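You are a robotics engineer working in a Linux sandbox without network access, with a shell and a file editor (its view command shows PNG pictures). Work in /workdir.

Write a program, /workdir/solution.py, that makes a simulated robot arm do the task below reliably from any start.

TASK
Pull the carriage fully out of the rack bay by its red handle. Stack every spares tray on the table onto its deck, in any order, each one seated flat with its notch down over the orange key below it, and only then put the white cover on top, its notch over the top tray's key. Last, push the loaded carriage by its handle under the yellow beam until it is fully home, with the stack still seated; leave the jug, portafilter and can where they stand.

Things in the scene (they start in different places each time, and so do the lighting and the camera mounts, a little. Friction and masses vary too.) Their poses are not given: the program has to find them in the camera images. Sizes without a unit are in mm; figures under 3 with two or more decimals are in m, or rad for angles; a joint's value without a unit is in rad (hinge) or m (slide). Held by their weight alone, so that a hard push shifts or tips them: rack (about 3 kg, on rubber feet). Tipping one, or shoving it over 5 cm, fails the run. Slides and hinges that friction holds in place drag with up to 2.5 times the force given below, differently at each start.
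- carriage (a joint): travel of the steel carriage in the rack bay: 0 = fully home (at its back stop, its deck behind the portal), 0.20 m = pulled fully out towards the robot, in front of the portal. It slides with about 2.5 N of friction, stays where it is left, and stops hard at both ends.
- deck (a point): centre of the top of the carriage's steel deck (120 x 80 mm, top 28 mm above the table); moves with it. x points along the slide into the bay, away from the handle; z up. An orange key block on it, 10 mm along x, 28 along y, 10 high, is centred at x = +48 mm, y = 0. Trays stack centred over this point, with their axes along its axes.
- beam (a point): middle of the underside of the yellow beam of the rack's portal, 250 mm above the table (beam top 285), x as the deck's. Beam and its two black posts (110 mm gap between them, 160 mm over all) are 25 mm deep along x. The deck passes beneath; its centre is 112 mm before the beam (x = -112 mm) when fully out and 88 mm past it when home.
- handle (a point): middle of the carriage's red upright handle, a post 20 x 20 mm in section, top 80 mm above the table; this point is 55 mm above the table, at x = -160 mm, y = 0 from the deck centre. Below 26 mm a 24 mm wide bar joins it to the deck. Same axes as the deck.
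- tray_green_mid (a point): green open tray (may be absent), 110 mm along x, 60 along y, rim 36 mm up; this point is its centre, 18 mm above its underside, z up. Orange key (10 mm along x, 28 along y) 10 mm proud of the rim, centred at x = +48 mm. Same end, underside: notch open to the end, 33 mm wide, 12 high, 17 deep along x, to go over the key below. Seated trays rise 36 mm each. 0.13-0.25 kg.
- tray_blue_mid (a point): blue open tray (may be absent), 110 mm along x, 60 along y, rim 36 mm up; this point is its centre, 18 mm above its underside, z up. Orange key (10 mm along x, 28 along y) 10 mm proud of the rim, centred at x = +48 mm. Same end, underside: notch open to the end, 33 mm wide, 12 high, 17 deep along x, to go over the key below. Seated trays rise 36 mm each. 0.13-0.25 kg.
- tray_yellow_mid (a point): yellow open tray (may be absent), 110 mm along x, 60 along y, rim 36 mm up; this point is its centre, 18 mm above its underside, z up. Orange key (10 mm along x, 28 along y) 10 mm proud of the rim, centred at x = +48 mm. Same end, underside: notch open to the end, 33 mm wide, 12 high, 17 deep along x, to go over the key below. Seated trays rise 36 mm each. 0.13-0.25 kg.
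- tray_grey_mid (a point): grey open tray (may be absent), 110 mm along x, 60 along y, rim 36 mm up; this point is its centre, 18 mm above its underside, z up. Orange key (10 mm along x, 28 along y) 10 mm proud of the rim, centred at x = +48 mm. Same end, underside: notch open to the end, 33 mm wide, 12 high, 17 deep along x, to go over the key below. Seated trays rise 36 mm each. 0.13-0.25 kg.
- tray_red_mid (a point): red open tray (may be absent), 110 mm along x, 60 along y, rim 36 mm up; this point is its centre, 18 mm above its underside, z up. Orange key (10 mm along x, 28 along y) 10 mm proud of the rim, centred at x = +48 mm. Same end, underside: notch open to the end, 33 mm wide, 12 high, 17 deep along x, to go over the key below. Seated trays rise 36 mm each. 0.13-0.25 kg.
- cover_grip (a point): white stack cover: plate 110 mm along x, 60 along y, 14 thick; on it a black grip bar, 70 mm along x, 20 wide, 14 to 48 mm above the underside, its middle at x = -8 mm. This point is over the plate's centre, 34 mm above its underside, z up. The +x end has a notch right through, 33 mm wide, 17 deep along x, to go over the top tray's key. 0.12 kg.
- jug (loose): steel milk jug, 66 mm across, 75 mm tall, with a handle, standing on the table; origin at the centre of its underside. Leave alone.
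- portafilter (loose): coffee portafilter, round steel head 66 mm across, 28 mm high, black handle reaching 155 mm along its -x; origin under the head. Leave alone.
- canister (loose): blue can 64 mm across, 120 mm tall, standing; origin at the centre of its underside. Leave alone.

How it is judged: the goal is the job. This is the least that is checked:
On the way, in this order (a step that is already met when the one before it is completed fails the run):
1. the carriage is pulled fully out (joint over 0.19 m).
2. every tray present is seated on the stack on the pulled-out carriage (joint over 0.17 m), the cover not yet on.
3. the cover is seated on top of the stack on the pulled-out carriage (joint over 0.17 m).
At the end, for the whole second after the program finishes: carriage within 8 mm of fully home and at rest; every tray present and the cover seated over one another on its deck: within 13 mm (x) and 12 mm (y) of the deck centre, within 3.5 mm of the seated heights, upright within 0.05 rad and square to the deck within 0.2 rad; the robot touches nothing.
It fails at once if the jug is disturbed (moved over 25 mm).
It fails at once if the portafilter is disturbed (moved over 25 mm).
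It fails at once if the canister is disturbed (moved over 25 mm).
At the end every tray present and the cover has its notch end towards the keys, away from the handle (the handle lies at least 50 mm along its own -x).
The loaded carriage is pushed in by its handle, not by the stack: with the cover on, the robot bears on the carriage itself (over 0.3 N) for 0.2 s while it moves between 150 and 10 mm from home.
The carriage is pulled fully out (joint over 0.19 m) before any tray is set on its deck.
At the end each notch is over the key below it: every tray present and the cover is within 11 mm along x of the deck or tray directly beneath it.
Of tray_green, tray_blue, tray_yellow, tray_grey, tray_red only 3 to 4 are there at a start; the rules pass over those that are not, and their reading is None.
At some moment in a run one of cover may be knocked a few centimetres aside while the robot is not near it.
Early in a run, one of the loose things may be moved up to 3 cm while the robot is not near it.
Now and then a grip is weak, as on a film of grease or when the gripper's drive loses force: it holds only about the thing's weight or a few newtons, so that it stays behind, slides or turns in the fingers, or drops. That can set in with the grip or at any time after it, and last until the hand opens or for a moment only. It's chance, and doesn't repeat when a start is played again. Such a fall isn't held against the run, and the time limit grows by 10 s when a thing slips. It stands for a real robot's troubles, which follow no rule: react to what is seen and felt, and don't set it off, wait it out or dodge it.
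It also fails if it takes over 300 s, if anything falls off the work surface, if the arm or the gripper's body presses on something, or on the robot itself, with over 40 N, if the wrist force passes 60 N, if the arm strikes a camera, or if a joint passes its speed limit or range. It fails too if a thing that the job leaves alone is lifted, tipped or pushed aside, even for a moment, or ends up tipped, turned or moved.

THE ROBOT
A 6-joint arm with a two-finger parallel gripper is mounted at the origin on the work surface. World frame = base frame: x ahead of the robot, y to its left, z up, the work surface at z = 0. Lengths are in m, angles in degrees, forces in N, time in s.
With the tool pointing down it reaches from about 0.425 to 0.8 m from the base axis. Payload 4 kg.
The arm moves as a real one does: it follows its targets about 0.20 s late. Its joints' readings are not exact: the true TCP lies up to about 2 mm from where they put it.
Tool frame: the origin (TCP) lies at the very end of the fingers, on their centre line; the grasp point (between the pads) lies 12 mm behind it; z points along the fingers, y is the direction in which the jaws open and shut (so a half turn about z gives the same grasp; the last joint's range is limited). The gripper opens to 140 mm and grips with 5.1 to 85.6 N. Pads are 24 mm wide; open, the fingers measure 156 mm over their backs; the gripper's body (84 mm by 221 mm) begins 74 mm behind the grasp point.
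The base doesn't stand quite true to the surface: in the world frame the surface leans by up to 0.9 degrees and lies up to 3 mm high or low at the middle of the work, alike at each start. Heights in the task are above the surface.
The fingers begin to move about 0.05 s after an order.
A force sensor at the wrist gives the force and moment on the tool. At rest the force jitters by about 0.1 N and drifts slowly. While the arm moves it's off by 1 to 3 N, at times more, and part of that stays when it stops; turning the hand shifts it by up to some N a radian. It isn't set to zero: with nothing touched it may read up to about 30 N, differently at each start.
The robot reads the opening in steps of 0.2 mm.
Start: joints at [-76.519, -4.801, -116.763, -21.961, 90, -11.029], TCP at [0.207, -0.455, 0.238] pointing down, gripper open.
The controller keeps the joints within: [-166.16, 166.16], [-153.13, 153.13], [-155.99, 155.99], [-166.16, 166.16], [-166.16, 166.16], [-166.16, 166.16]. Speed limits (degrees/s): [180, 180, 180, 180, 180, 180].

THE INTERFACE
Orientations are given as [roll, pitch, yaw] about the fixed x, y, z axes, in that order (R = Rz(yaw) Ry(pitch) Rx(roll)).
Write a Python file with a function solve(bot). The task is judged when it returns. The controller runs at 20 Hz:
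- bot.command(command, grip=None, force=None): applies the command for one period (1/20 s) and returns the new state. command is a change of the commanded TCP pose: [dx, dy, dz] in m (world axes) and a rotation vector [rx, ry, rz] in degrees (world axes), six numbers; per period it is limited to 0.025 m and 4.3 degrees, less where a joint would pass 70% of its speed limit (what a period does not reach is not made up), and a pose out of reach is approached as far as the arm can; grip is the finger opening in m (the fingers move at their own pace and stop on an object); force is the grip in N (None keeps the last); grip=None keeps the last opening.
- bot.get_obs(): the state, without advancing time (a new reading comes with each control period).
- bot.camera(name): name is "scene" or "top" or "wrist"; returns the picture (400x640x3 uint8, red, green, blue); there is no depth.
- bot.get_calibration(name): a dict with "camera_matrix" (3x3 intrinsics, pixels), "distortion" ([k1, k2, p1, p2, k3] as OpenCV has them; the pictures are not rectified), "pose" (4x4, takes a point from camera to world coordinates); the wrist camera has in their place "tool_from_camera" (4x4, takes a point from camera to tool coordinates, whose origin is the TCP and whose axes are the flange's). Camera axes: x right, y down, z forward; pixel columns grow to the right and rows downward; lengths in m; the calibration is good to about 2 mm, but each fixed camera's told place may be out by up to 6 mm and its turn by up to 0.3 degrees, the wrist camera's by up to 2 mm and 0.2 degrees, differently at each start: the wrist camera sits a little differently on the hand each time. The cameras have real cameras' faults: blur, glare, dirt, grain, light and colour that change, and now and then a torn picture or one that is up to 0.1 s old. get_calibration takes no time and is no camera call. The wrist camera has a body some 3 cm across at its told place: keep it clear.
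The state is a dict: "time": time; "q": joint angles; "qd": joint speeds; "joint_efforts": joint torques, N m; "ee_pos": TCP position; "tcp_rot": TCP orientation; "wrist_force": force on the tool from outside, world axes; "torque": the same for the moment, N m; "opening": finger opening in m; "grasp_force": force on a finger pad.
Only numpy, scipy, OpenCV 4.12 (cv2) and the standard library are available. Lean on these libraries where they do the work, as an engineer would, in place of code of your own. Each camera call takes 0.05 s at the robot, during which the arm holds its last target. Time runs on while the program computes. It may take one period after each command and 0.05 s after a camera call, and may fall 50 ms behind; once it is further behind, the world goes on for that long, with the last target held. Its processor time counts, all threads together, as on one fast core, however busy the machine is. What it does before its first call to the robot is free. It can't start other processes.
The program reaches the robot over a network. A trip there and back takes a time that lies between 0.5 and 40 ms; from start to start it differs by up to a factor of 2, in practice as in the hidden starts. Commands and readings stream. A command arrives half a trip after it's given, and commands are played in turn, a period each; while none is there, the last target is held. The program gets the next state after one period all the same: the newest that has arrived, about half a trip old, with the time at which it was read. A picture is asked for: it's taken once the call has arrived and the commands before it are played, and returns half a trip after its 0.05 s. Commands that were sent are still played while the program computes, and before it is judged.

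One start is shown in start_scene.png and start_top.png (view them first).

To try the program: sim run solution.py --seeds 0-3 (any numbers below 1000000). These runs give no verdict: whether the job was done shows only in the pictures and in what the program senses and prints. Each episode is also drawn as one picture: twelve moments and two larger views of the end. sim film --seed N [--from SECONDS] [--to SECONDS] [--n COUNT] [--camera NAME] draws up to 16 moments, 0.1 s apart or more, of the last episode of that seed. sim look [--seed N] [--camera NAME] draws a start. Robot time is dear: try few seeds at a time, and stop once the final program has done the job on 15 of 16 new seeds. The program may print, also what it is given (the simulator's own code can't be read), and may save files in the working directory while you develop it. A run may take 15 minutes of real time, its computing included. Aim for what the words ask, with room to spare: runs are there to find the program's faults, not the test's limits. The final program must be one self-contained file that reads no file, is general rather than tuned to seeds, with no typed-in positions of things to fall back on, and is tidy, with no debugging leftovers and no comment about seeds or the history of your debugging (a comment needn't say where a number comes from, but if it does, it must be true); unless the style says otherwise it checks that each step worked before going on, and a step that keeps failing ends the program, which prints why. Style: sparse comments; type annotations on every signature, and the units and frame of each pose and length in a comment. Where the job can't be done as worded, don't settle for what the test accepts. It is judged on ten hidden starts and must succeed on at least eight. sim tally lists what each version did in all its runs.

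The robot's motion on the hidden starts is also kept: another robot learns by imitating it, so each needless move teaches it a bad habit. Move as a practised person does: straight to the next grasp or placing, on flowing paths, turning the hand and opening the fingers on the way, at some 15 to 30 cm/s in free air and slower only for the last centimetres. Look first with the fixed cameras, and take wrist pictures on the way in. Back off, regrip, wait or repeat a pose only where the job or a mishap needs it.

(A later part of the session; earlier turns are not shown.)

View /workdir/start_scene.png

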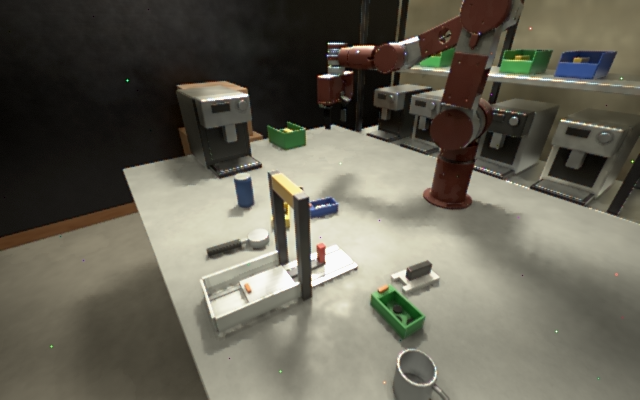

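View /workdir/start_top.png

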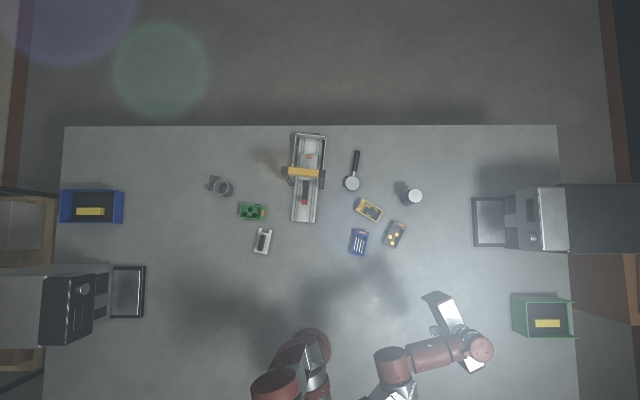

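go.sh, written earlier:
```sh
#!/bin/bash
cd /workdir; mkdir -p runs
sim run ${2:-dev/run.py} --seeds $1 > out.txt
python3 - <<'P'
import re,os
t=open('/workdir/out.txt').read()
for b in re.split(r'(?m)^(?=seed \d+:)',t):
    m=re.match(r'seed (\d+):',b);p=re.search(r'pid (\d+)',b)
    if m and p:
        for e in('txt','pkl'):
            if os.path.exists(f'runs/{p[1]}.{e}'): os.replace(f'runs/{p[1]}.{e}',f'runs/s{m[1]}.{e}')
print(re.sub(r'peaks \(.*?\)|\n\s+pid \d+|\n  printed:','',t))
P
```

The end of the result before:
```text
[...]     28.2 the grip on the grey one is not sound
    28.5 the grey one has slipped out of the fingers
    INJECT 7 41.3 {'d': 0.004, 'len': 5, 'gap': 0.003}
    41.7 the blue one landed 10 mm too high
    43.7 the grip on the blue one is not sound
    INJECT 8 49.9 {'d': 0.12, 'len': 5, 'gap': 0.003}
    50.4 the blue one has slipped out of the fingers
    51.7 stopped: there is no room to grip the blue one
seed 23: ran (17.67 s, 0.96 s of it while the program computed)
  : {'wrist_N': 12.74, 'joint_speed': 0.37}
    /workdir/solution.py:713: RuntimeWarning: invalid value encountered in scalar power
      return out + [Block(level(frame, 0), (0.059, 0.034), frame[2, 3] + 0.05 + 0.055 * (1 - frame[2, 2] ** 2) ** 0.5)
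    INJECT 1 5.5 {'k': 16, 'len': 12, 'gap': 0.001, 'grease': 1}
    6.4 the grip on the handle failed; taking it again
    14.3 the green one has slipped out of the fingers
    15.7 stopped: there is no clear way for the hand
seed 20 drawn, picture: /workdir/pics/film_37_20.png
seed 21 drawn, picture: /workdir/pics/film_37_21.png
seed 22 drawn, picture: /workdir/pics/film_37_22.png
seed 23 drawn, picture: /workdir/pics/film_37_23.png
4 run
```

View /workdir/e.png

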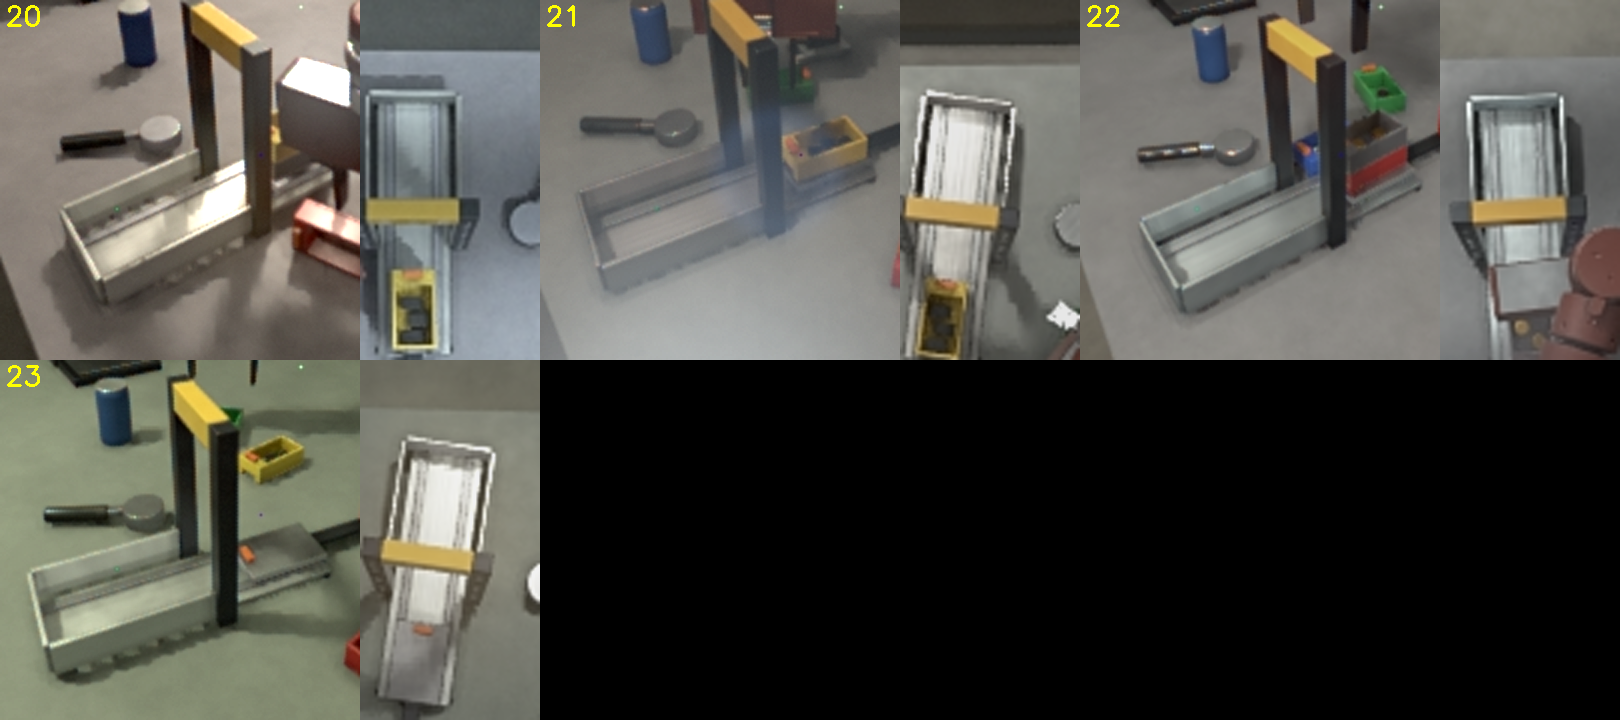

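```bash
cd /workdir && sed -n 1,420p solution.py
```

```bash
cd /workdir && sed -n 420,760p solution.py
```

```bash
cd /workdir && sed -n 760,1200p solution.py
```

```bash
cd /workdir && cat dev/run.py dev/inject.py dev/go.sh dev/ends.py dev/show.py dev/load.py; for s in 20 21 22 23; do echo == $s; cat runs/s$s.txt | cut -c1-200 | tail -70; done
```

```text
"""Load the spares trays and their cover onto the rack's carriage and push it home."""
from __future__ import annotations

from collections import Counter
from dataclasses import dataclass
from functools import cached_property
from itertools import product
from typing import Any, Callable, Sequence

import cv2
import numpy as np
from numpy.linalg import inv
from scipy.ndimage import gaussian_filter
from scipy.spatial.transform import Rotation

Array = np.ndarray
Colour = tuple[float, float, float]  # red, green, blue as multiples of the table's
Patch = tuple[float, float, float, float, float, Colour]  # centre x, y, size x, y, height: mm, thing frame

# Poses are 4x4 matrices and lengths are in m, in the world frame, unless a comment says otherwise.
# A tray's or the cover's frame is at the centre of its underside, x towards the notch.
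# The carriage's frame is at the deck point, the portal's on the table below the beam point.

OPPONENT = np.array([[0.2, 0.2, 0.2], [0.7, -0.7, 0.0], [0.35, 0.35, -0.7]], np.float32)
CHANNELS = np.array([[1, 0], [0, 1], [0, 1]], np.float32)  # opponent colours -> brightness, hue
HAND_ROW, FINGER_ROW = 302, 222  # rows of the wrist picture at which the gripper's body and fingers begin


def pose(xyz: Sequence[float] = (0, 0, 0), yaw: float = 0, pitch: float = 0, roll: float = 0) -> Array:
    """Pose from a position in m and angles in degrees."""
    out = np.eye(4)
    out[:3, :3] = Rotation.from_euler("xyz", [roll, pitch, yaw], degrees=True).as_matrix()
    out[:3, 3] = xyz
    return out


def yaw_of(frame: Array) -> float:
    return float(np.degrees(np.arctan2(frame[1, 0], frame[0, 0])))


def pitch_of(frame: Array) -> float:
    return float(np.degrees(np.arcsin(-frame[2, 0])))


def tilt_of(frame: Array) -> float:
    return float(np.degrees(np.arccos(np.clip(frame[2, 2], -1, 1))))


def wrap(angle: float) -> float:
    return (angle + 180) % 360 - 180


def gap(a: Array, b: Array) -> float:
    """Level distance between two poses, m."""
    return float(np.linalg.norm(a[:2, 3] - b[:2, 3]))


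def twist(motion: Array) -> Array:
    """Pose from a shift (m) and a rotation vector (rad)."""
    out = np.eye(4)
    out[:3, :3], out[:3, 3] = cv2.Rodrigues(motion[3:])[0], motion[:3]
    return out


def apply(frame: Array, points: Array) -> Array:
    return points @ frame[:3, :3].T + frame[:3, 3]


def lattice(reach: Sequence[float], step: float) -> Array:
    """Grid of offsets within +-reach on each axis, m."""
    axes = [np.arange(-round(r / step), round(r / step) + 1) * step for r in reach]
    return np.stack(np.meshgrid(*axes), -1).reshape(-1, len(reach))


def outline(x0: float, x1: float, half_y: float, z: float) -> list[tuple[float, ...]]:
    """The four sides of a level rectangle as (x, y, x', y', z), mm, thing frame."""
    return [(x0, -half_y, x1, -half_y, z), (x0, half_y, x1, half_y, z),
            (x0, -half_y, x0, half_y, z), (x1, -half_y, x1, half_y, z)]


class Model:
    """How a thing looks from above: coloured patches (later ones on top) and sharp edges."""

    def __init__(self, patches: Sequence[Patch], edges: Sequence[tuple[float, ...]], hue: float) -> None:
        self.weights = np.array([1 - hue, hue])  # of brightness and of hue in a match
        boxes = np.array([p[:4] for p in patches])
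        low = (boxes[:, :2] - boxes[:, 2:] / 2).min(0) - 10
        high = (boxes[:, :2] + boxes[:, 2:] / 2).max(0) + 10
        x, y = np.mgrid[low[0] + 0.5:high[0], low[1] + 0.5:high[1]]
        z = np.full(x.shape, float(patches[0][4]))
        colour = np.zeros(x.shape + (3,))
        for cx, cy, lx, ly, top, rgb in patches:
            inside = (abs(x - cx) < lx / 2) & (abs(y - cy) < ly / 2)
            z[inside], colour[inside] = top, OPPONENT @ np.log(rgb)
        self.samples = {}
        for grain in (10, 4):  # mm between samples
            pick = np.ix_(*[np.arange((n - 1) % grain // 2, n, grain) for n in x.shape])
            points = np.stack([x, y, z], -1)[pick].reshape(-1, 3) / 1000
            trend = np.linalg.qr(np.c_[np.ones(len(points)), points[:, :2]])[0]
            look = gaussian_filter(colour, (grain * 0.55, grain * 0.55, 0))[pick].reshape(-1, 3)
            look -= trend @ (trend.T @ look)
            looks = [(look * channels).ravel() / np.linalg.norm(look * channels) for channels in CHANNELS.T]
            basis = np.column_stack([*looks, np.kron(trend, np.eye(3))])
            self.samples[grain] = points, basis.astype(np.float32)
        pieces = []
        for x0, y0, x1, y1, top in edges:
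            ends = np.linspace((x0, y0, top), (x1, y1, top), max(1, round(np.hypot(x1 - x0, y1 - y0) / 14)) + 1)
            pieces += [a + np.linspace(0.12, 0.88, 7)[:, None] * (b - a) for a, b in zip(ends, ends[1:])]
        self.edges = np.array(pieces) / 1000  # piece, point, xyz: m, thing frame


ORANGE, BLACK, WHITE, STEEL = (1.6, 0.9, 0.55), (0.42, 0.42, 0.42), (1.45, 1.42, 1.38), (1.15, 1.15, 1.15)
STRESSED = (2.1, 2.08, 2.05)  # overdone, so that the cover's two ends decide its heading


def tray_model(body: Colour, floor: Colour, *contents: Patch) -> Model:
    patches = [(0, 0, 110, 60, 36, body), (-8, 0, 86, 52, 18, floor), *contents, (48, 0, 10, 28, 46, ORANGE)]
    return Model(patches, outline(-55, 55, 30, 36)[:3] + outline(-51, 35, 26, 36) + 3 * outline(43.7, 53.3, 13.7, 46), 0.7)


SPOTS = ((15, -9), (-8, 9), (-31, -9))  # round parts in a tray: mm, tray frame
TRAYS = {
    "green": tray_model((0.45, 0.95, 0.52), (0.35, 0.68, 0.4), *[(x, y, 17, 17, 12, (0.3, 0.33, 0.3)) for x, y in SPOTS]),
    "blue": tray_model((0.45, 0.58, 1.1), (0.33, 0.4, 0.72), (-8, 0, 60, 40, 12, (0.75, 0.75, 0.8))),
    "yellow": tray_model((1.4, 1.22, 0.55), (0.85, 0.72, 0.33), (-8, 0, 66, 30, 15, (0.45, 0.43, 0.38))),
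    "red": tray_model((1.2, 0.45, 0.45), (0.8, 0.3, 0.3), (-8, 0, 60, 40, 12, (1.25, 1.15, 1.15))),
    "grey": tray_model((0.85, 0.85, 0.85), (0.55, 0.55, 0.55), *[(x, y, 16, 16, 10, (1.4, 1.08, 0.6)) for x, y in SPOTS]),
}
COVER_PATCHES = [(0, 0, 110, 60, 14, WHITE), (42, 0, 26, 60, 14, STRESSED), (-50, 0, 10, 60, 14, STRESSED),
                 (46.5, 0, 17, 33, 14, (0.7, 0.7, 0.7)), (-8, 0, 70, 20, 44, (0.55, 0.55, 0.55))]
FORK = outline(38, 55, 16.5, 14)[:3] + [(55, -30, 55, -16.5, 14), (55, 16.5, 55, 30, 14)]
COVER = Model(COVER_PATCHES, outline(-55, 55, 30, 14)[:3] + FORK + outline(-43, 27, 10, 48), 0)
COVER_FRONT = Model(COVER_PATCHES, outline(15, 55, 30, 14)[:2] + 2 * FORK + 2 * outline(13, 27, 10, 48)[:2]
                    + 3 * [(27, -10, 27, 10, 48)], 0)
MODELS = {**TRAYS, "cover": COVER}
BETWEEN_FINGERS = {**TRAYS, "cover": COVER_FRONT}  # the fingers hide the rest of the cover
PORTAL = Model([(0, 0, 25, 160, 285, BLACK), (0, 0, 25, 110, 285, (1.7, 1.35, 0.55))], (), 0.6)
CARRIAGE = Model(
    [(-160, 0, 20, 20, 52, (1.4, 0.45, 0.45)), (-105, 0, 90, 44, -2, STEEL), (-105, 0, 90, 24, -2, BLACK)],
    2 * outline(-170, -150, 10, 52) + outline(-130, -62, 12, -2)[:2] + outline(-60, 0, 40, 0)[:3], 0.75)
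DECK = Model([(15, 0, 90, 70, 0, (1.0, 1.0, 1.0)), (48, 0, 10, 28, 10, ORANGE)],
             outline(-20, 60, 40, 0)[:2] + 3 * outline(43, 53, 13.7, 10), 0.9)
CAN = Model([(0, 0, 58, 58, 120, STEEL), (-50, 0, 42, 56, 120, (0.4, 0.55, 1.0))], (), 0.8)  # lid, and side as seen


@dataclass
class Fit:
    pose: Array  # of the thing, in the frame its view was placed in
    score: float


class View:
    """An undistorted picture in log opponent colours, and the pose of the camera that took it."""

    def __init__(self, picture: Array, matrix: Array, camera: Array, rows: int = 400) -> None:
        self.picture = picture = picture[:rows]
        brightness = np.median(picture[::8, ::8])
        self.dark, floor = brightness < 12, 0.12 * brightness + 2
        self.colours = cv2.transform(cv2.LUT(picture, np.log(np.arange(256) + floor).astype(np.float32)), OPPONENT)
        self.projection = matrix @ inv(camera)[:3]
        self.focal, self.eye = matrix[0, 0], camera[:3, 3]
        self.blurred: dict[int, tuple[Array, Array]] = {}

    @cached_property
    def sharp(self) -> Array:
        return cv2.GaussianBlur(cv2.transform(self.picture.astype(np.float32), OPPONENT), (0, 0), 0.8)

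    def project(self, points: Array) -> Array:
        rays = apply(self.projection, points)
        return rays[..., :2] / rays[..., 2:]

    def smoothed(self, grain: int, place: Array) -> tuple[Array, Array]:
        """The picture blurred to suit samples `grain` mm apart at `place` (m), and its projection."""
        sigma = 0.00045 * grain * self.focal / np.linalg.norm(place - self.eye)
        if grain not in self.blurred:
            image, projection = self.colours, self.projection
            while sigma > 1.6:
                image, projection = cv2.pyrDown(image), np.diag([0.5, 0.5, 1]) @ projection
                sigma = np.sqrt(sigma ** 2 - 1) / 2
            self.blurred[grain] = cv2.GaussianBlur(image, (0, 0), sigma), projection
        return self.blurred[grain]

    def scores(self, model: Model, grain: int, frames: Array, shifts: Array) -> Array:
        """Correlation of the model with the picture for each pose moved by each shift (m)."""
        points, basis = model.samples[grain]
        image, projection = self.smoothed(grain, frames[0, :3, 3] + shifts.mean(0))
        moved = (shifts @ projection[:, :3].T).astype(np.float32).T[:, :, None]
        groups = np.tile(CHANNELS, (len(points), 1))
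        out = []
        for frame in frames:
            rays = apply(projection @ frame, points).astype(np.float32).T[:, None] + moved
            seen = cv2.remap(image, rays[0] / rays[2], rays[1] / rays[2], cv2.INTER_LINEAR,
                             borderMode=cv2.BORDER_REPLICATE).reshape(len(shifts), -1)
            parts = seen @ basis
            energy = seen ** 2 @ groups - parts[:, 2:] ** 2 @ groups[:9]
            out.append(parts[:, :2] / np.sqrt(energy + 2e-4 * len(points)) @ model.weights)
        return np.array(out)

    def best(self, model: Model, grain: int, frames: Sequence[Array], shifts: Array) -> Fit:
        table = self.scores(model, grain, np.array(frames), shifts)
        i, j = np.unravel_index(table.argmax(), table.shape)
        return Fit(pose(shifts[j]) @ frames[i], float(table[i, j]))

    def polish(self, model: Model, guess: Array) -> Fit:
        """Best match within about 8 mm and 10 degrees of the guess."""
        fit = self.best(model, 4, [guess @ pose(yaw=a) for a in (-8, -4, 0, 4, 8)], lattice((0.006, 0.006, 0), 0.003))
        return self.best(model, 4, [fit.pose @ pose(yaw=a) for a in (-2.6, -1.3, 0, 1.3, 2.6)],
                         lattice((0.002, 0.002, 0), 0.001))

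    def search(self, model: Model, frames: Sequence[Array], shifts: Array, tries: int = 1) -> Fit:
        """Coarse search over the poses and shifts (m), then a polish of the best few distinct hits."""
        table = self.scores(model, 10, np.array(frames), shifts)
        fits = []
        for _ in range(tries):
            i, j = np.unravel_index(table.argmax(), table.shape)
            guess = pose(shifts[j]) @ frames[i]
            fits.append(self.polish(model, guess))
            alike = np.array([f[:3, 0] @ frames[i][:3, 0] > 0 for f in frames])
            table[np.ix_(alike, np.linalg.norm(shifts - shifts[j], axis=1) < 0.04)] = -1
        return max(fits, key=lambda f: f.score)

    def tumble(self, model: Model, guess: Array) -> Fit:
        """Best match of any tilt and height near the guess, by ever smaller steps."""
        centre = pose((0, 0, 0.03))
        sight = guess[:3, 3] - self.eye
        axes = np.array([(1, 0, 0), (0, 1, 0), 3 * sight / np.linalg.norm(sight)])
        fit = Fit(guess, 0.0)
        for size in (10, 10, 10, 6, 6, 4, 2.5, 1.5):  # degrees, and 0.4 mm
            frames = [fit.pose @ centre @ pose((0, 0, 0), *turn) @ inv(centre) for turn in lattice((size,) * 3, size)]
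            fit = self.best(model, 4, frames, lattice((1, 1, 1), 1) @ axes * size * 0.0004)
        return fit

    def busy(self, places: Array, share: float, height: float = 0.03) -> Array:
        """The share of the places (m) at which, `height` m up, the picture varies most."""
        fine, projection = self.smoothed(10, places.mean(0))
        detail = np.linalg.norm(fine - cv2.GaussianBlur(fine, (0, 0), 4), axis=2)
        rays = apply(projection, places + (0, 0, height))
        pixels = (rays[:, None, :2] / rays[:, None, 2:]).astype(np.float32)
        value = cv2.remap(cv2.GaussianBlur(detail, (0, 0), 4), pixels, None, cv2.INTER_LINEAR).ravel()
        return places[value >= np.quantile(value, 1 - share)]

    def align(self, model: Model, guess: Array, slack: Sequence[float]) -> Fit:
        """Fit the model's edges. slack: expected error along (mm) and about (degrees) the thing's axes.

        The score is the share of the edge pieces in sight that end up on an edge of the picture.
        """
        frame, total = guess, np.zeros(6)
        unit = np.array([1e-3] * 3 + [np.pi / 180] * 3) * slack
        across = np.arange(-9, 9.1, 0.5)  # pixels
        image = self.sharp
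        for widths in ((3, 3, 2.2, 2.2, 1.6, 1.6), (1.6, 1.2, 1.2, 1, 1)):
            pixels = self.project(apply(frame, model.edges))
            seen = ((pixels > 4) & (pixels < np.array(image.shape[1::-1]) - 5)).all((1, 2))
            if seen.sum() < 8:
                return Fit(guess, 0.0)
            pixels, middles = pixels[seen], model.edges[seen, 3]
            normals = (pixels[:, -1] - pixels[:, 0]) @ [[0, 1], [-1, 0]]
            normals /= np.linalg.norm(normals, axis=1, keepdims=True)
            grid = (pixels[:, :, None] + across[:, None] * normals[:, None, None]).astype(np.float32)
            lines = cv2.remap(image, grid.reshape(-1, len(across), 2), None, cv2.INTER_LINEAR,
                              borderMode=cv2.BORDER_REPLICATE).reshape(len(pixels), 7, -1, 3).mean(1)
            slope = np.linalg.norm(np.gradient(lines, axis=1), axis=2) ** 2
            slope /= slope.max(1, keepdims=True) * 0.3 + slope + 0.3 * np.median(slope.max(1)) + 1e-9
            slope **= 2
            nudged = [self.project(apply(frame @ twist(u), middles)) for u in np.diag(unit * 1e-3)]
            jacobian = np.einsum("kni,ni->nk", np.array(nudged) - pixels[:, 3], normals) * 1e3
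            step = np.zeros(6)
            for width in widths:
                for _ in range(2):
                    near = slope * np.exp(-0.5 * ((across - (jacobian @ step)[:, None]) / width) ** 2)
                    mass = near.sum(1)
                    weight = 4 * mass / (mass + 0.4)
                    offset = near @ across / (mass + 1e-9)
                    step = np.linalg.solve(jacobian.T * weight @ jacobian + np.eye(6),
                                           jacobian.T * weight @ offset - total)
            frame, total = frame @ twist(step * unit), total + step
        return Fit(frame, float(np.mean((mass > 0.25) & (abs(offset - jacobian @ step) < 0.5))))

    def refine(self, model: Model, guess: Array, slack: Sequence[float]) -> Fit:
        """The best edge fit from a few starts around the guess."""
        starts = [(0, 0, 0), (0.002, 0, 0), (-0.002, 0, 0), (0, 0.0015, 0), (0, -0.0015, 0)]  # m, thing frame
        return max((self.align(model, guess @ pose(start), slack) for start in starts), key=lambda f: f.score)


class Failed(Exception):
    """A step that cannot be completed."""


class Dropped(Exception):
    """The load has left the fingers."""


# A hand state is [x, y, z of the TCP in m, yaw, lean in degrees]; a positive lean points the fingers forwards.
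# The hand frame is at the TCP, with x towards the wrist camera and z up the fingers.
PERIOD = 0.05  # s
SPEED, TURN_RATE = 0.27, 78.0  # m/s and degrees/s in free air
PADS = np.array([0, 0, 0.012])  # the grasp point: m, hand frame
UP = np.array([0, 0, 1.0, 0, 0])


def hand_frame(state: Array) -> Array:
    return pose(state[:3], state[3], -state[4])


def hand_state(frame: Array) -> Array:
    """The state nearest to a hand frame that the last joint allows."""
    x, y = frame[:2, 3]
    base = np.degrees(np.arctan2(y, x) - np.arcsin(0.096 / np.hypot(x, y)))  # the arm's plane is 96 mm off its axis
    return np.r_[frame[:3, 3], base + np.clip(wrap(yaw_of(frame) - base), -164, 164), -pitch_of(frame)]


def stroke(change: Array, seconds: float, ramp: float = 0.4) -> Array:
    """Steps, one a period, that make a change in seconds + ramp with smooth ends."""
    shape = np.convolve(np.ones(max(1, int(np.ceil(seconds / PERIOD)))), np.hanning(round(ramp / PERIOD) + 2)[1:-1])
    return np.outer(shape / shape.sum(), change)


def overlay(*parts: tuple[int, Array]) -> Array:
    """Sum of strokes, each given with the period in which it starts."""
    total = np.zeros((max(start + len(steps) for start, steps in parts), 5))
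    for start, steps in parts:
        total[start:start + len(steps)] += steps
    return total


class Arm:
    """Plays overlapping strokes, so that moves flow into each other and can be corrected under way."""

    def __init__(self, bot: Any) -> None:
        self.bot = bot
        self.obs = bot.get_obs()
        self.target = np.array([0.207, -0.455, 0.238, self.obs["tcp_rot"][2], 0.0])  # the arm's stated start
        self.plan = np.zeros((0, 5))
        self.opening, self.squeeze = 0.14, 20.0  # m, N
        self.load_width = 0.0  # m; while it is set, losing the load raises Dropped

    @property
    def goal(self) -> Array:
        return self.target + self.plan.sum(0)

    @property
    def frame(self) -> Array:
        """The measured hand frame."""
        roll, pitch, yaw = self.obs["tcp_rot"]
        return pose(self.obs["ee_pos"], yaw, pitch, roll) @ pose(roll=180)

    @property
    def force(self) -> Array:
        return np.array(self.obs["wrist_force"])

    @property
    def weak(self) -> bool:
        return self.obs["grasp_force"] < 0.4 * self.squeeze

    def add(self, steps: Array) -> None:
        self.plan = overlay((0, self.plan), (0, steps))

    def aim(self, goal: Array, speed: float = SPEED, ramp: float = 0.3) -> None:
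        """Add the stroke (m/s, s) that makes the planned motion end at the hand state."""
        change = goal - self.goal
        seconds = max(np.linalg.norm(change[:3]) / speed, np.linalg.norm(change[3:]) / TURN_RATE)
        self.add(stroke(change, seconds, ramp))

    def brake(self) -> None:
        self.plan = self.plan[:3] * np.array([0.75, 0.5, 0.25])[:len(self.plan), None]

    def halt(self) -> None:
        """Take back the target's lead, so that the arm stops pushing."""
        self.plan = np.r_[self.obs["ee_pos"] - self.target[:3], 0, 0][None]

    def hurry(self) -> None:
        """Send two periods' steps at once, to bridge the time for which a camera call holds the target."""
        if len(self.plan) > 1:
            self.plan = np.vstack([self.plan[:2].sum(0), self.plan[2:]])
            self.step()

    def step(self) -> None:
        wanted = self.plan[0] if len(self.plan) else np.zeros(5)
        x, y = self.target[:2]
        last_joint = np.degrees((x * wanted[1] - y * wanted[0]) / (x * x + y * y)) - wanted[3]
        excess = max(1, np.linalg.norm(wanted[:3]) / 0.024, np.linalg.norm(wanted[3:]) / 4.25, abs(last_joint) / 6)
        change = wanted / excess  # the controller would drop the rest, so it is carried over
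        turn = hand_frame(self.target + change)[:3, :3] @ hand_frame(self.target)[:3, :3].T
        self.obs = self.bot.command(np.r_[change[:3], Rotation.from_matrix(turn).as_rotvec(degrees=True)],
                                    grip=self.opening, force=self.squeeze)
        self.target, self.plan = self.target + change, self.plan[1:]
        if excess > 1:
            self.add((wanted - change)[None])
        if self.obs["opening"] < self.load_width - 0.006:
            self.load_width = 0.0
            raise Dropped

    def run(self, periods: int) -> None:
        for _ in range(periods):
            self.step()

    def arrive(self, within: float = 0.002) -> None:
        """Finish the plan in free air and let the lagging arm come within a distance (m) of its end."""
        for _ in range(3):
            while len(self.plan):
                self.step()
            for _ in range(14):
                if np.linalg.norm(self.obs["ee_pos"] - self.target[:3]) < within:
                    return
                self.step()
            goal, self.target = self.target, hand_state(self.frame)
            self.aim(goal, 0.1)
        raise Failed("the arm does not reach its target")

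    def close(self, width: float, force: float) -> bool:
        """Close the fingers with a force (N); true if they bear on something of the width (m)."""
        self.opening, self.squeeze = 0.0, force
        for _ in range(24):
            before = self.obs["opening"]
            self.step()
            if self.obs["opening"] < width - 0.006:
                return False
            if before - self.obs["opening"] < 0.0005 and not self.weak:
                return self.obs["opening"] < width + 0.004
        return False
```

```text
        return False

    def release(self, opening: float, meanwhile: Callable[[], None] = lambda: None) -> None:
        """Start opening the fingers to a width (m) and return once they have let go."""
        self.load_width, self.opening = 0.0, opening
        clear = min(self.obs["opening"] + 0.012, opening - 0.003)
        self.step()
        meanwhile()
        for _ in range(20):
            self.step()
            if self.obs["opening"] > clear:
                return
        raise Failed("the fingers do not open")

    def touch_down(self, floor: float, firm: float = 6.0) -> float:
        """Sink until something is felt, expected at the TCP height floor (m); returns how far above that it was.

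        Well above the floor it takes the force `firm` (N) to count.
        """
        forces = [self.force[2]]
        while self.target[2] > floor - 0.008:
            pace = np.clip(0.012 + 5 * (self.target[2] - floor - 0.001), 0.012, 0.04) * PERIOD
            planned = -self.plan[0, 2] if len(self.plan) else 0
            self.add(-UP[None] * max(pace - planned, 0))
            self.step()
            forces.append(self.force[2])
            if forces[-1] - np.median(forces[:9]) > (3.5 if self.obs["ee_pos"][2] < floor + 0.005 else firm):
                break
        self.halt()
        return self.obs["ee_pos"][2] - floor


@dataclass
class Block:
    """An obstacle standing on the table."""
    frame: Array
    half: tuple[float, float]  # m along its x and y
    top: float  # m, world z

    def distance(self, points: Array) -> Array:
        outside = np.maximum(abs((points[..., :2] - self.frame[:2, 3]) @ self.frame[:2, :2]) - self.half, 0)
        return np.sqrt((outside ** 2).sum(-1) + np.maximum(points[..., 2] - self.top, 0) ** 2)


def ring(half_x: float, half_y: float, z: float, x: float = 0) -> Array:
    """Points around a level rectangle, m."""
    corners = np.array([(1, 1), (-1, 1), (-1, -1), (1, -1), (1, 1)]) * (half_x, half_y) + (x, 0)
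    flat = np.vstack([np.linspace(a, b, int(np.linalg.norm(b - a) / 0.02) + 1, endpoint=False)
                      for a, b in zip(corners, corners[1:])])
    return np.c_[flat, np.full(len(flat), z)]


def hand_shape(opening: float, padding: float) -> Array:
    """Points on the fingertips, the wrist camera and the gripper's body grown by a padding: m, hand frame."""
    body = [ring(0.042 + padding, 0.111 + padding, z) for z in (0.086 - padding / 2, 0.18)]
    return np.vstack([*body, ring(0.015, 0.015, 0.166, 0.069), ring(0.012, opening / 2 + 0.008, 0)])


def clearance(points: Array, blocks: Sequence[Block]) -> float:
    return min(float(block.distance(points).min()) for block in blocks)


def route(start: Array, goal: Array, hover: float, sink: float, shape: Array, blocks: Sequence[Block],
          back: Array) -> tuple[Array, int]:
    """Steps of the quickest clear arch between hand states, and the period in which it is over the goal.

    It is over the goal at the height hover (m) and sinks at `sink` m/s. It may bow out along the unit vector back.
    """
    flat = (goal - start) * (1, 1, 0, 1, 1)
    speed = SPEED if max(np.hypot(*start[:2]), np.hypot(*goal[:2])) < 0.75 else 0.15  # gently near full stretch
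    seconds = max(np.linalg.norm(flat[:2]) / speed, np.linalg.norm(flat[3:]) / TURN_RATE)
    across = stroke(flat, seconds)
    phase = np.r_[0, np.cumsum(stroke(np.ones(1), seconds))]
    bow = np.outer(np.diff(4 * phase * (1 - phase)), np.r_[back[:2], 0, 0, 0])
    lowest = max(start[2], hover + 0.012)
    options = product((0, 0.025, 0.05, 0.08, 0.12, 0.17), (2, 4, 6, 9, 13, 18, 25), (0, 0.02, 0.04, 0.06, 0.09))
    for extra, delay, depth in sorted(options, key=lambda o: 9 * o[0] + PERIOD * o[1] + 5 * o[2]):
        rise, fall = lowest + extra - start[2], lowest + extra - goal[2]
        up, down = stroke(UP * rise, rise / 0.22, 0.3), stroke(-UP * fall, fall / sink)
        early = int(np.searchsorted(-np.cumsum(down[:, 2]), lowest + extra - hover))
        over = max(delay + len(across), early + (len(up) - 4) * (rise > 0))
        steps = overlay((0, up), (delay, across + depth * bow), (over - early, down))
        states = (start + np.cumsum(steps, 0))[:over]
        turns = Rotation.from_euler("yz", states[:, [4, 3]] * (-1, 1), degrees=True).as_matrix()
        points = shape @ turns.transpose(0, 2, 1) + states[:, None, :3]
        from_ends = [np.linalg.norm((states - end) * (1, 1, 0, 0.001, 0.001), axis=1) for end in (start, goal)]
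        margin = np.minimum(0.012, 0.5 * np.minimum(*from_ends) - 0.001)
        if all((block.distance(points).min(1) >= margin).all() for block in blocks):
            return steps, over
    raise Failed("there is no clear way for the hand")


@dataclass(frozen=True)
class Grip:
    """How a kind of thing is held, m."""
    width: float
    opening: float
    height: float  # of the TCP over the thing's underside


GRIPS = {name: Grip(0.020, 0.052, 0.022) if name == "cover" else Grip(0.060, 0.088, 0.012) for name in MODELS}
HANDLE_WIDTH, HANDLE_OPENING = 0.020, 0.056  # m
HANDLE = np.array([-0.160, 0, 0.035])  # where the pads take it: m, carriage frame
TRAY_RISE, KEY_HEIGHT = 0.036, 0.010  # m
TRAVEL, DECK_HOME, DECK_HEIGHT = 0.200, 0.088, 0.028  # m; the deck's home is along x of the portal
OUT, HOME = -1, 1
TRIES = 5
SURE = 0.56  # a match in the top camera that clutter does not reach
AROUND = [pose(yaw=a) for a in range(-180, 180, 15)]
GRID = lattice((0.88, 0.6, 0), 0.008)
WORKSPACE = GRID[(GRID[:, 0] > 0.3) & (np.linalg.norm(GRID, axis=1) < 0.85)]  # places on the table, m


def level(frame: Array, z: float) -> Array:
    """The frame set upright at the height z (m)."""
    return pose((*frame[:2, 3], z), yaw_of(frame))


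def is_on(thing: Array, seat: Array, along: float, across: float, turn: float) -> bool:
    """Whether a thing lies flat on a seat, within distances (m) along and across it and a turn (degrees)."""
    error = inv(seat) @ thing
    return bool((abs(error[:3, 3]) < (along, across, 0.007)).all() and abs(yaw_of(error)) < turn
                and tilt_of(error) < 3.6)


class Job:
    def __init__(self, bot: Any) -> None:
        self.bot, self.arm = bot, Arm(bot)
        self.fixed = {name: dict(bot.get_calibration(name)) for name in ("top", "scene")}
        wrist = bot.get_calibration("wrist")
        self.matrix = np.array(wrist["camera_matrix"])
        self.mount = pose(roll=180) @ wrist["tool_from_camera"]  # the wrist camera in the hand frame
        self.rectify = cv2.initUndistortRectifyMap(self.matrix, np.array(wrist["distortion"]), None, self.matrix,
                                                   (640, 400), cv2.CV_16SC2)
        self.portal, self.deck, self.can = np.eye(4), np.eye(4), np.eye(4)
        self.loose: dict[str, Array] = {}  # things still to be stacked
        self.spots: dict[str, Array] = {}  # where they lay on the table
        self.stack: dict[str, Array] = {}  # seated things, lowest first, in the carriage frame
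        self.doubtful = ""  # a fourth tray that the fixed cameras are not sure of
        self.astray: set[str] = set()  # things that have fallen or been knocked to an unknown pose
        self.shaken = False  # the stack needs a look before the next thing goes on
        self.track: list[Array] = []  # where the grasp point has been while it moved the handle, m
        self.unloaded = np.zeros(3)  # wrist force before the handle was gripped, N

    # Looking

    def fixed_view(self, camera: str = "top", count: int = 1) -> View:
        picture = np.median([self.bot.camera(camera) for _ in range(count)], 0).astype(np.uint8)
        return View(picture, self.fixed[camera]["camera_matrix"], self.fixed[camera]["pose"])

    def wrist_view(self, in_hand: bool = False, rows: int = HAND_ROW) -> View:
        """A wrist picture placed in the world frame, or in the hand frame."""
        self.arm.hurry()
        self.arm.obs = self.bot.get_obs()
        before, asked = self.arm.frame, self.arm.obs["time"]
        picture = cv2.medianBlur(self.bot.camera("wrist"), 3)
        self.arm.obs = self.bot.get_obs()
        share = 1 - PERIOD / max(self.arm.obs["time"] - asked, PERIOD)  # it was taken a period before it came
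        moved = inv(before) @ self.arm.frame
        hand = before @ twist(share * np.r_[moved[:3, 3], Rotation.from_matrix(moved[:3, :3]).as_rotvec()])
        camera = self.mount if in_hand else hand @ self.mount
        return View(cv2.remap(picture, *self.rectify, cv2.INTER_LINEAR), self.matrix, camera, rows)

    def survey(self) -> None:
        """Find the rack, the trays, the cover and the can with the fixed cameras."""
        for _ in range(TRIES):
            view = self.fixed_view(count=3)
            portal = view.search(PORTAL, [pose(yaw=a) for a in range(-40, 41, 8)], view.busy(WORKSPACE, 0.15, 0.285), 2)
            rails = lattice((0.108, 0.012, 0), 0.003) @ portal.pose[:3, :3].T
            carriage = view.best(CARRIAGE, 4, [portal.pose @ pose((DECK_HOME - TRAVEL / 2, 0, DECK_HEIGHT))], rails)
            carriage = view.best(CARRIAGE, 4, [carriage.pose], lattice((0.003, 0.003, 0), 0.001))
            local = apply(inv(portal.pose), WORKSPACE)
            places = view.busy(WORKSPACE[(abs(local[:, 1]) > 0.09) | (local[:, 0] < -0.22)], 0.2)
            fits = {name: view.search(model, AROUND, places, 3) for name, model in {**MODELS, "can": CAN}.items()}
            found: dict[str, Array] = {}
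            for name in sorted(fits, key=lambda n: (n in TRAYS and fits[n].score < SURE, -fits[n].score)):
                fit, trays = fits[name], len(set(found) & set(TRAYS))
                if fit.score < 0.35 or any(gap(fit.pose, other) < 0.08 for other in found.values()):
                    continue
                if name not in TRAYS or (trays < 4 and (fit.score > SURE or self.seconded(name, fit))):
                    found[name] = fit.pose
                elif trays < 4 and fit.score > 0.49:
                    found[name] = fit.pose
                    self.doubtful = name if trays == 3 else ""
            if min(portal.score, carriage.score) > SURE and {"cover", "can"} <= set(found) and len(found) >= 5:
                self.portal, self.deck, self.can = portal.pose, carriage.pose, found.pop("can")
                self.loose = found
                return
        raise Failed("the top camera does not show the rack, the cover, the can and three trays")

    def seconded(self, name: str, faint: Fit) -> bool:
        """Whether the scene camera bears out a tray that shows only faintly from above."""
        fit = self.fixed_view("scene").search(MODELS[name], [faint.pose], lattice((0.016, 0.016, 0), 0.008))
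        return faint.score + fit.score > 0.92

    def look_around(self) -> None:
        """See from above whether the things on the table have been moved."""
        view = self.fixed_view()
        for name in set(self.loose) - self.astray:
            reach, turn = (0.08, 60) if name == "cover" else (0.032, 15)  # m, degrees
            fit = view.search(MODELS[name], [self.loose[name] @ pose(yaw=a) for a in range(-turn, turn + 1, 15)],
                              lattice((reach, reach, 0), 0.008))
            if fit.score > SURE:
                self.loose[name] = fit.pose
        can = view.search(CAN, [self.can], lattice((0.04, 0.04, 0), 0.008))
        if can.score > SURE:
            self.can = can.pose

    def check_cover(self) -> None:
        """See from above that the cover is still seated; if not, it is loose again."""
        if "cover" not in self.stack:
            return
        seat = self.deck @ self.stack["cover"]
        for _ in range(3):
            fit = self.fixed_view().polish(COVER, seat)
            if fit.score > 0.4 and is_on(fit.pose, seat, 0.0075, 0.0075, 7):
                return
        print("the cover does not look seated any more")
        self.unstack("cover")

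    def see_carriage(self, reach: float) -> Array | None:
        """The deck's pose from the wrist, if it is within reach (m) along the slide of where it is thought to be."""
        view = self.wrist_view()
        rough = view.search(CARRIAGE, [self.deck], lattice((reach, 0.024, 0), 0.008) @ self.deck[:3, :3].T)
        fit = view.refine(CARRIAGE, rough.pose, (3, 4, 1.5, 0.3, 0.3, 2))
        return level(fit.pose, self.deck[2, 3]) if rough.score > 0.5 and fit.score > 0.45 else None

    def see_on_table(self, name: str) -> Array | None:
        """The pose of a thing that lies on the table below the hand."""
        view, model, known = self.wrist_view(), MODELS[name], self.loose[name]
        rough = view.search(model, [known @ pose(yaw=a + b) for a in (0, 180) for b in range(-45, 46, 15)],
                            lattice((0.056, 0.056, 0), 0.008), 2)
        if rough.score < 0.5:
            return known if view.dark else None
        fit = view.refine(model, rough.pose, (3, 3, 4, 0.7, 0.7, 3))
        return level(fit.pose if fit.score > 0.5 else rough.pose, 0)

    def see_astray(self, name: str, near: Array) -> Array | None:
        """The pose of a thing that has come to rest, perhaps tilted or on something, near a pose below the hand."""
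        view, model, top = self.wrist_view(), MODELS[name], self.seat()[2, 3]
        places = lattice((0.12, 0.12, 0), 0.008) + (*near[:2, 3], 0)
        best = Fit(near, 0.0)
        for z in (top, 0, 0.03, top / 2) if gap(near, self.deck) < 0.16 else (0, 0.03):
            view.blurred.clear()
            rough = view.search(model, AROUND, places + (0, 0, z), 2)
            for tilted in (False, True):
                start = view.tumble(model, rough.pose) if tilted else rough
                fit = view.refine(model, start.pose, (3, 3, 6, 5, 5, 3))
                match = view.best(model, 4, [fit.pose], np.zeros((1, 3))).score
                if match > 0.45 and fit.score > 0.5 and fit.pose[2, 3] > -0.02 and match + fit.score > best.score:
                    best = Fit(fit.pose, match + fit.score)
                if best.score > 1.5:
                    return best.pose
        return best.pose if best.score else None

    def see_held(self, name: str, guess: Array) -> Array | None:
        """The held thing's pose in the hand frame; it may have slid or turned between the pads."""
        model, slack = BETWEEN_FINGERS[name], (3, 1.5, 3, 0.5, 2, 0.7)
        for _ in range(2):
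            view = self.wrist_view(in_hand=True)
            fit = view.refine(model, guess, slack)
            if fit.score < 0.58:
                starts = [pose((0, 0, z), pitch=a) @ guess for z in (0, -0.007, -0.014) for a in (-12, -6, 0, 6, 12)]
                moved = max((view.align(model, start, slack) for start in starts), key=lambda f: f.score)
                fit = moved if moved.score > fit.score + 0.1 else fit
            if fit.score > 0.5:
                self.mount[1, 3] -= 0.6 * fit.pose[1, 3]  # the jaws centre the load, so an offset is the camera's
                sag = fit.pose[2, 3] - guess[2, 3]
                return pose((0, 0, -0.4 * sag * (abs(sag) < 0.006))) @ fit.pose  # a small one is partly noise
            self.arm.brake()
        return guess if view.dark else None

    def see_at(self, model: Model, seat: Array, rows: int = HAND_ROW) -> Array | None:
        """The pose of a thing on the stack, from the wrist, if it is about on the seat."""
        view = self.wrist_view(rows=rows)
        rough = view.search(model, [seat], lattice((0.008, 0.008, 0), 0.008))
        near, far = (view.refine(model, start, (3, 2, 2, 1.2, 2.5, 1.5)) for start in (seat, rough.pose))
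        fit = far if far.score > near.score + 0.08 else near
        return fit.pose if fit.score > 0.5 else seat if view.dark else None

    # Moving

    def seat(self) -> Array:
        """Where the next thing's underside belongs."""
        below = [frame for name, frame in self.stack.items() if name != "cover"]
        return self.deck @ (below[-1] @ pose((0, 0, TRAY_RISE)) if below else pose((-0.002, 0, 0)))

    def blocks(self, without: str = "") -> list[Block]:
        seat = self.seat()
        out = [Block(self.portal, (0.0125, 0.08), 0.285), Block(self.can, (0.033, 0.033), 0.12),
               Block(self.deck @ pose(HANDLE), (0.01, 0.01), self.deck[2, 3] + 0.052),
               Block(seat, (0.057, 0.032), seat[2, 3] + 0.048 * ("cover" in self.stack)),
               Block(seat @ pose((0.048, 0, 0)), (0.007, 0.016), seat[2, 3] + KEY_HEIGHT)]
        return out + [Block(level(frame, 0), (0.059, 0.034), frame[2, 3] + 0.05 + 0.055 * (1 - frame[2, 2] ** 2) ** 0.5)
                      for name, frame in self.loose.items() if name != without]

    def travel(self, goal: Array, hover: float, sink: float = 0.17, load: Array | None = None) -> int:
        """Plan a flowing move to a hand state, with a load (pose in the hand frame) if any; see route."""
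        shape = hand_shape(0.09, 0.012)
        if load is not None:
            shape = np.vstack([shape, apply(load, ring(0.055, 0.03, 0))])
        steps, over = route(self.arm.goal, goal, hover, sink, shape, self.blocks(), -self.portal[:3, 0])
        self.arm.plan = overlay((0, self.arm.plan), (max(len(self.arm.plan) - 1, 0), steps))
        return over + len(self.arm.plan) - len(steps)

    # The carriage

    def joint(self) -> float:
        """The carriage's travel from home, m."""
        return DECK_HOME - float(apply(inv(self.portal), self.deck[:3, 3])[0])

    def handle_state(self, ahead: float = 0) -> Array:
        """Hand state on the handle once moved `ahead` m; it leans back to keep the camera off the beam."""
        lean = 15 - 10 * (self.joint() - ahead) / TRAVEL
        return hand_state(self.deck @ pose(HANDLE + (ahead, 0, 0), pitch=-lean) @ pose(-PADS))

    def see_rack(self) -> None:
        """Refine the rack's pose from the wrist, keeping the carriage's travel as the top camera gave it."""
        seen = self.see_carriage(0.024)
        if seen is not None:
            self.portal, self.deck = seen @ inv(self.deck) @ self.portal, seen

    def find_handle(self) -> None:
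        """Bring the open fingers around the handle for the first time, and true up the top camera on it."""
        arm, expected = self.arm, apply(self.deck, HANDLE)
        arm.opening = HANDLE_OPENING
        short = np.r_[self.deck[:3, :3] @ (-0.03, 0, 0.03), 0, 0]  # well clear of the beam
        arm.run(self.travel(self.handle_state() + short, self.deck[2, 3] + 0.1, 0.14) + 2)
        self.see_rack()
        arm.aim(self.handle_state(), 0.12)
        arm.run(len(arm.plan) + 3)
        self.see_rack()
        arm.aim(self.handle_state(), ramp=0.1)
        error = pose(apply(self.deck, HANDLE) - expected)
        self.fixed["top"]["pose"], self.can = error @ self.fixed["top"]["pose"], error @ self.can
        self.loose = {name: error @ frame for name, frame in self.loose.items()}
        self.spots = dict(self.loose)

    def regain_handle(self) -> None:
        """After a slip, look for the handle, drawing back along the slide if it is out of sight."""
        arm = self.arm
```

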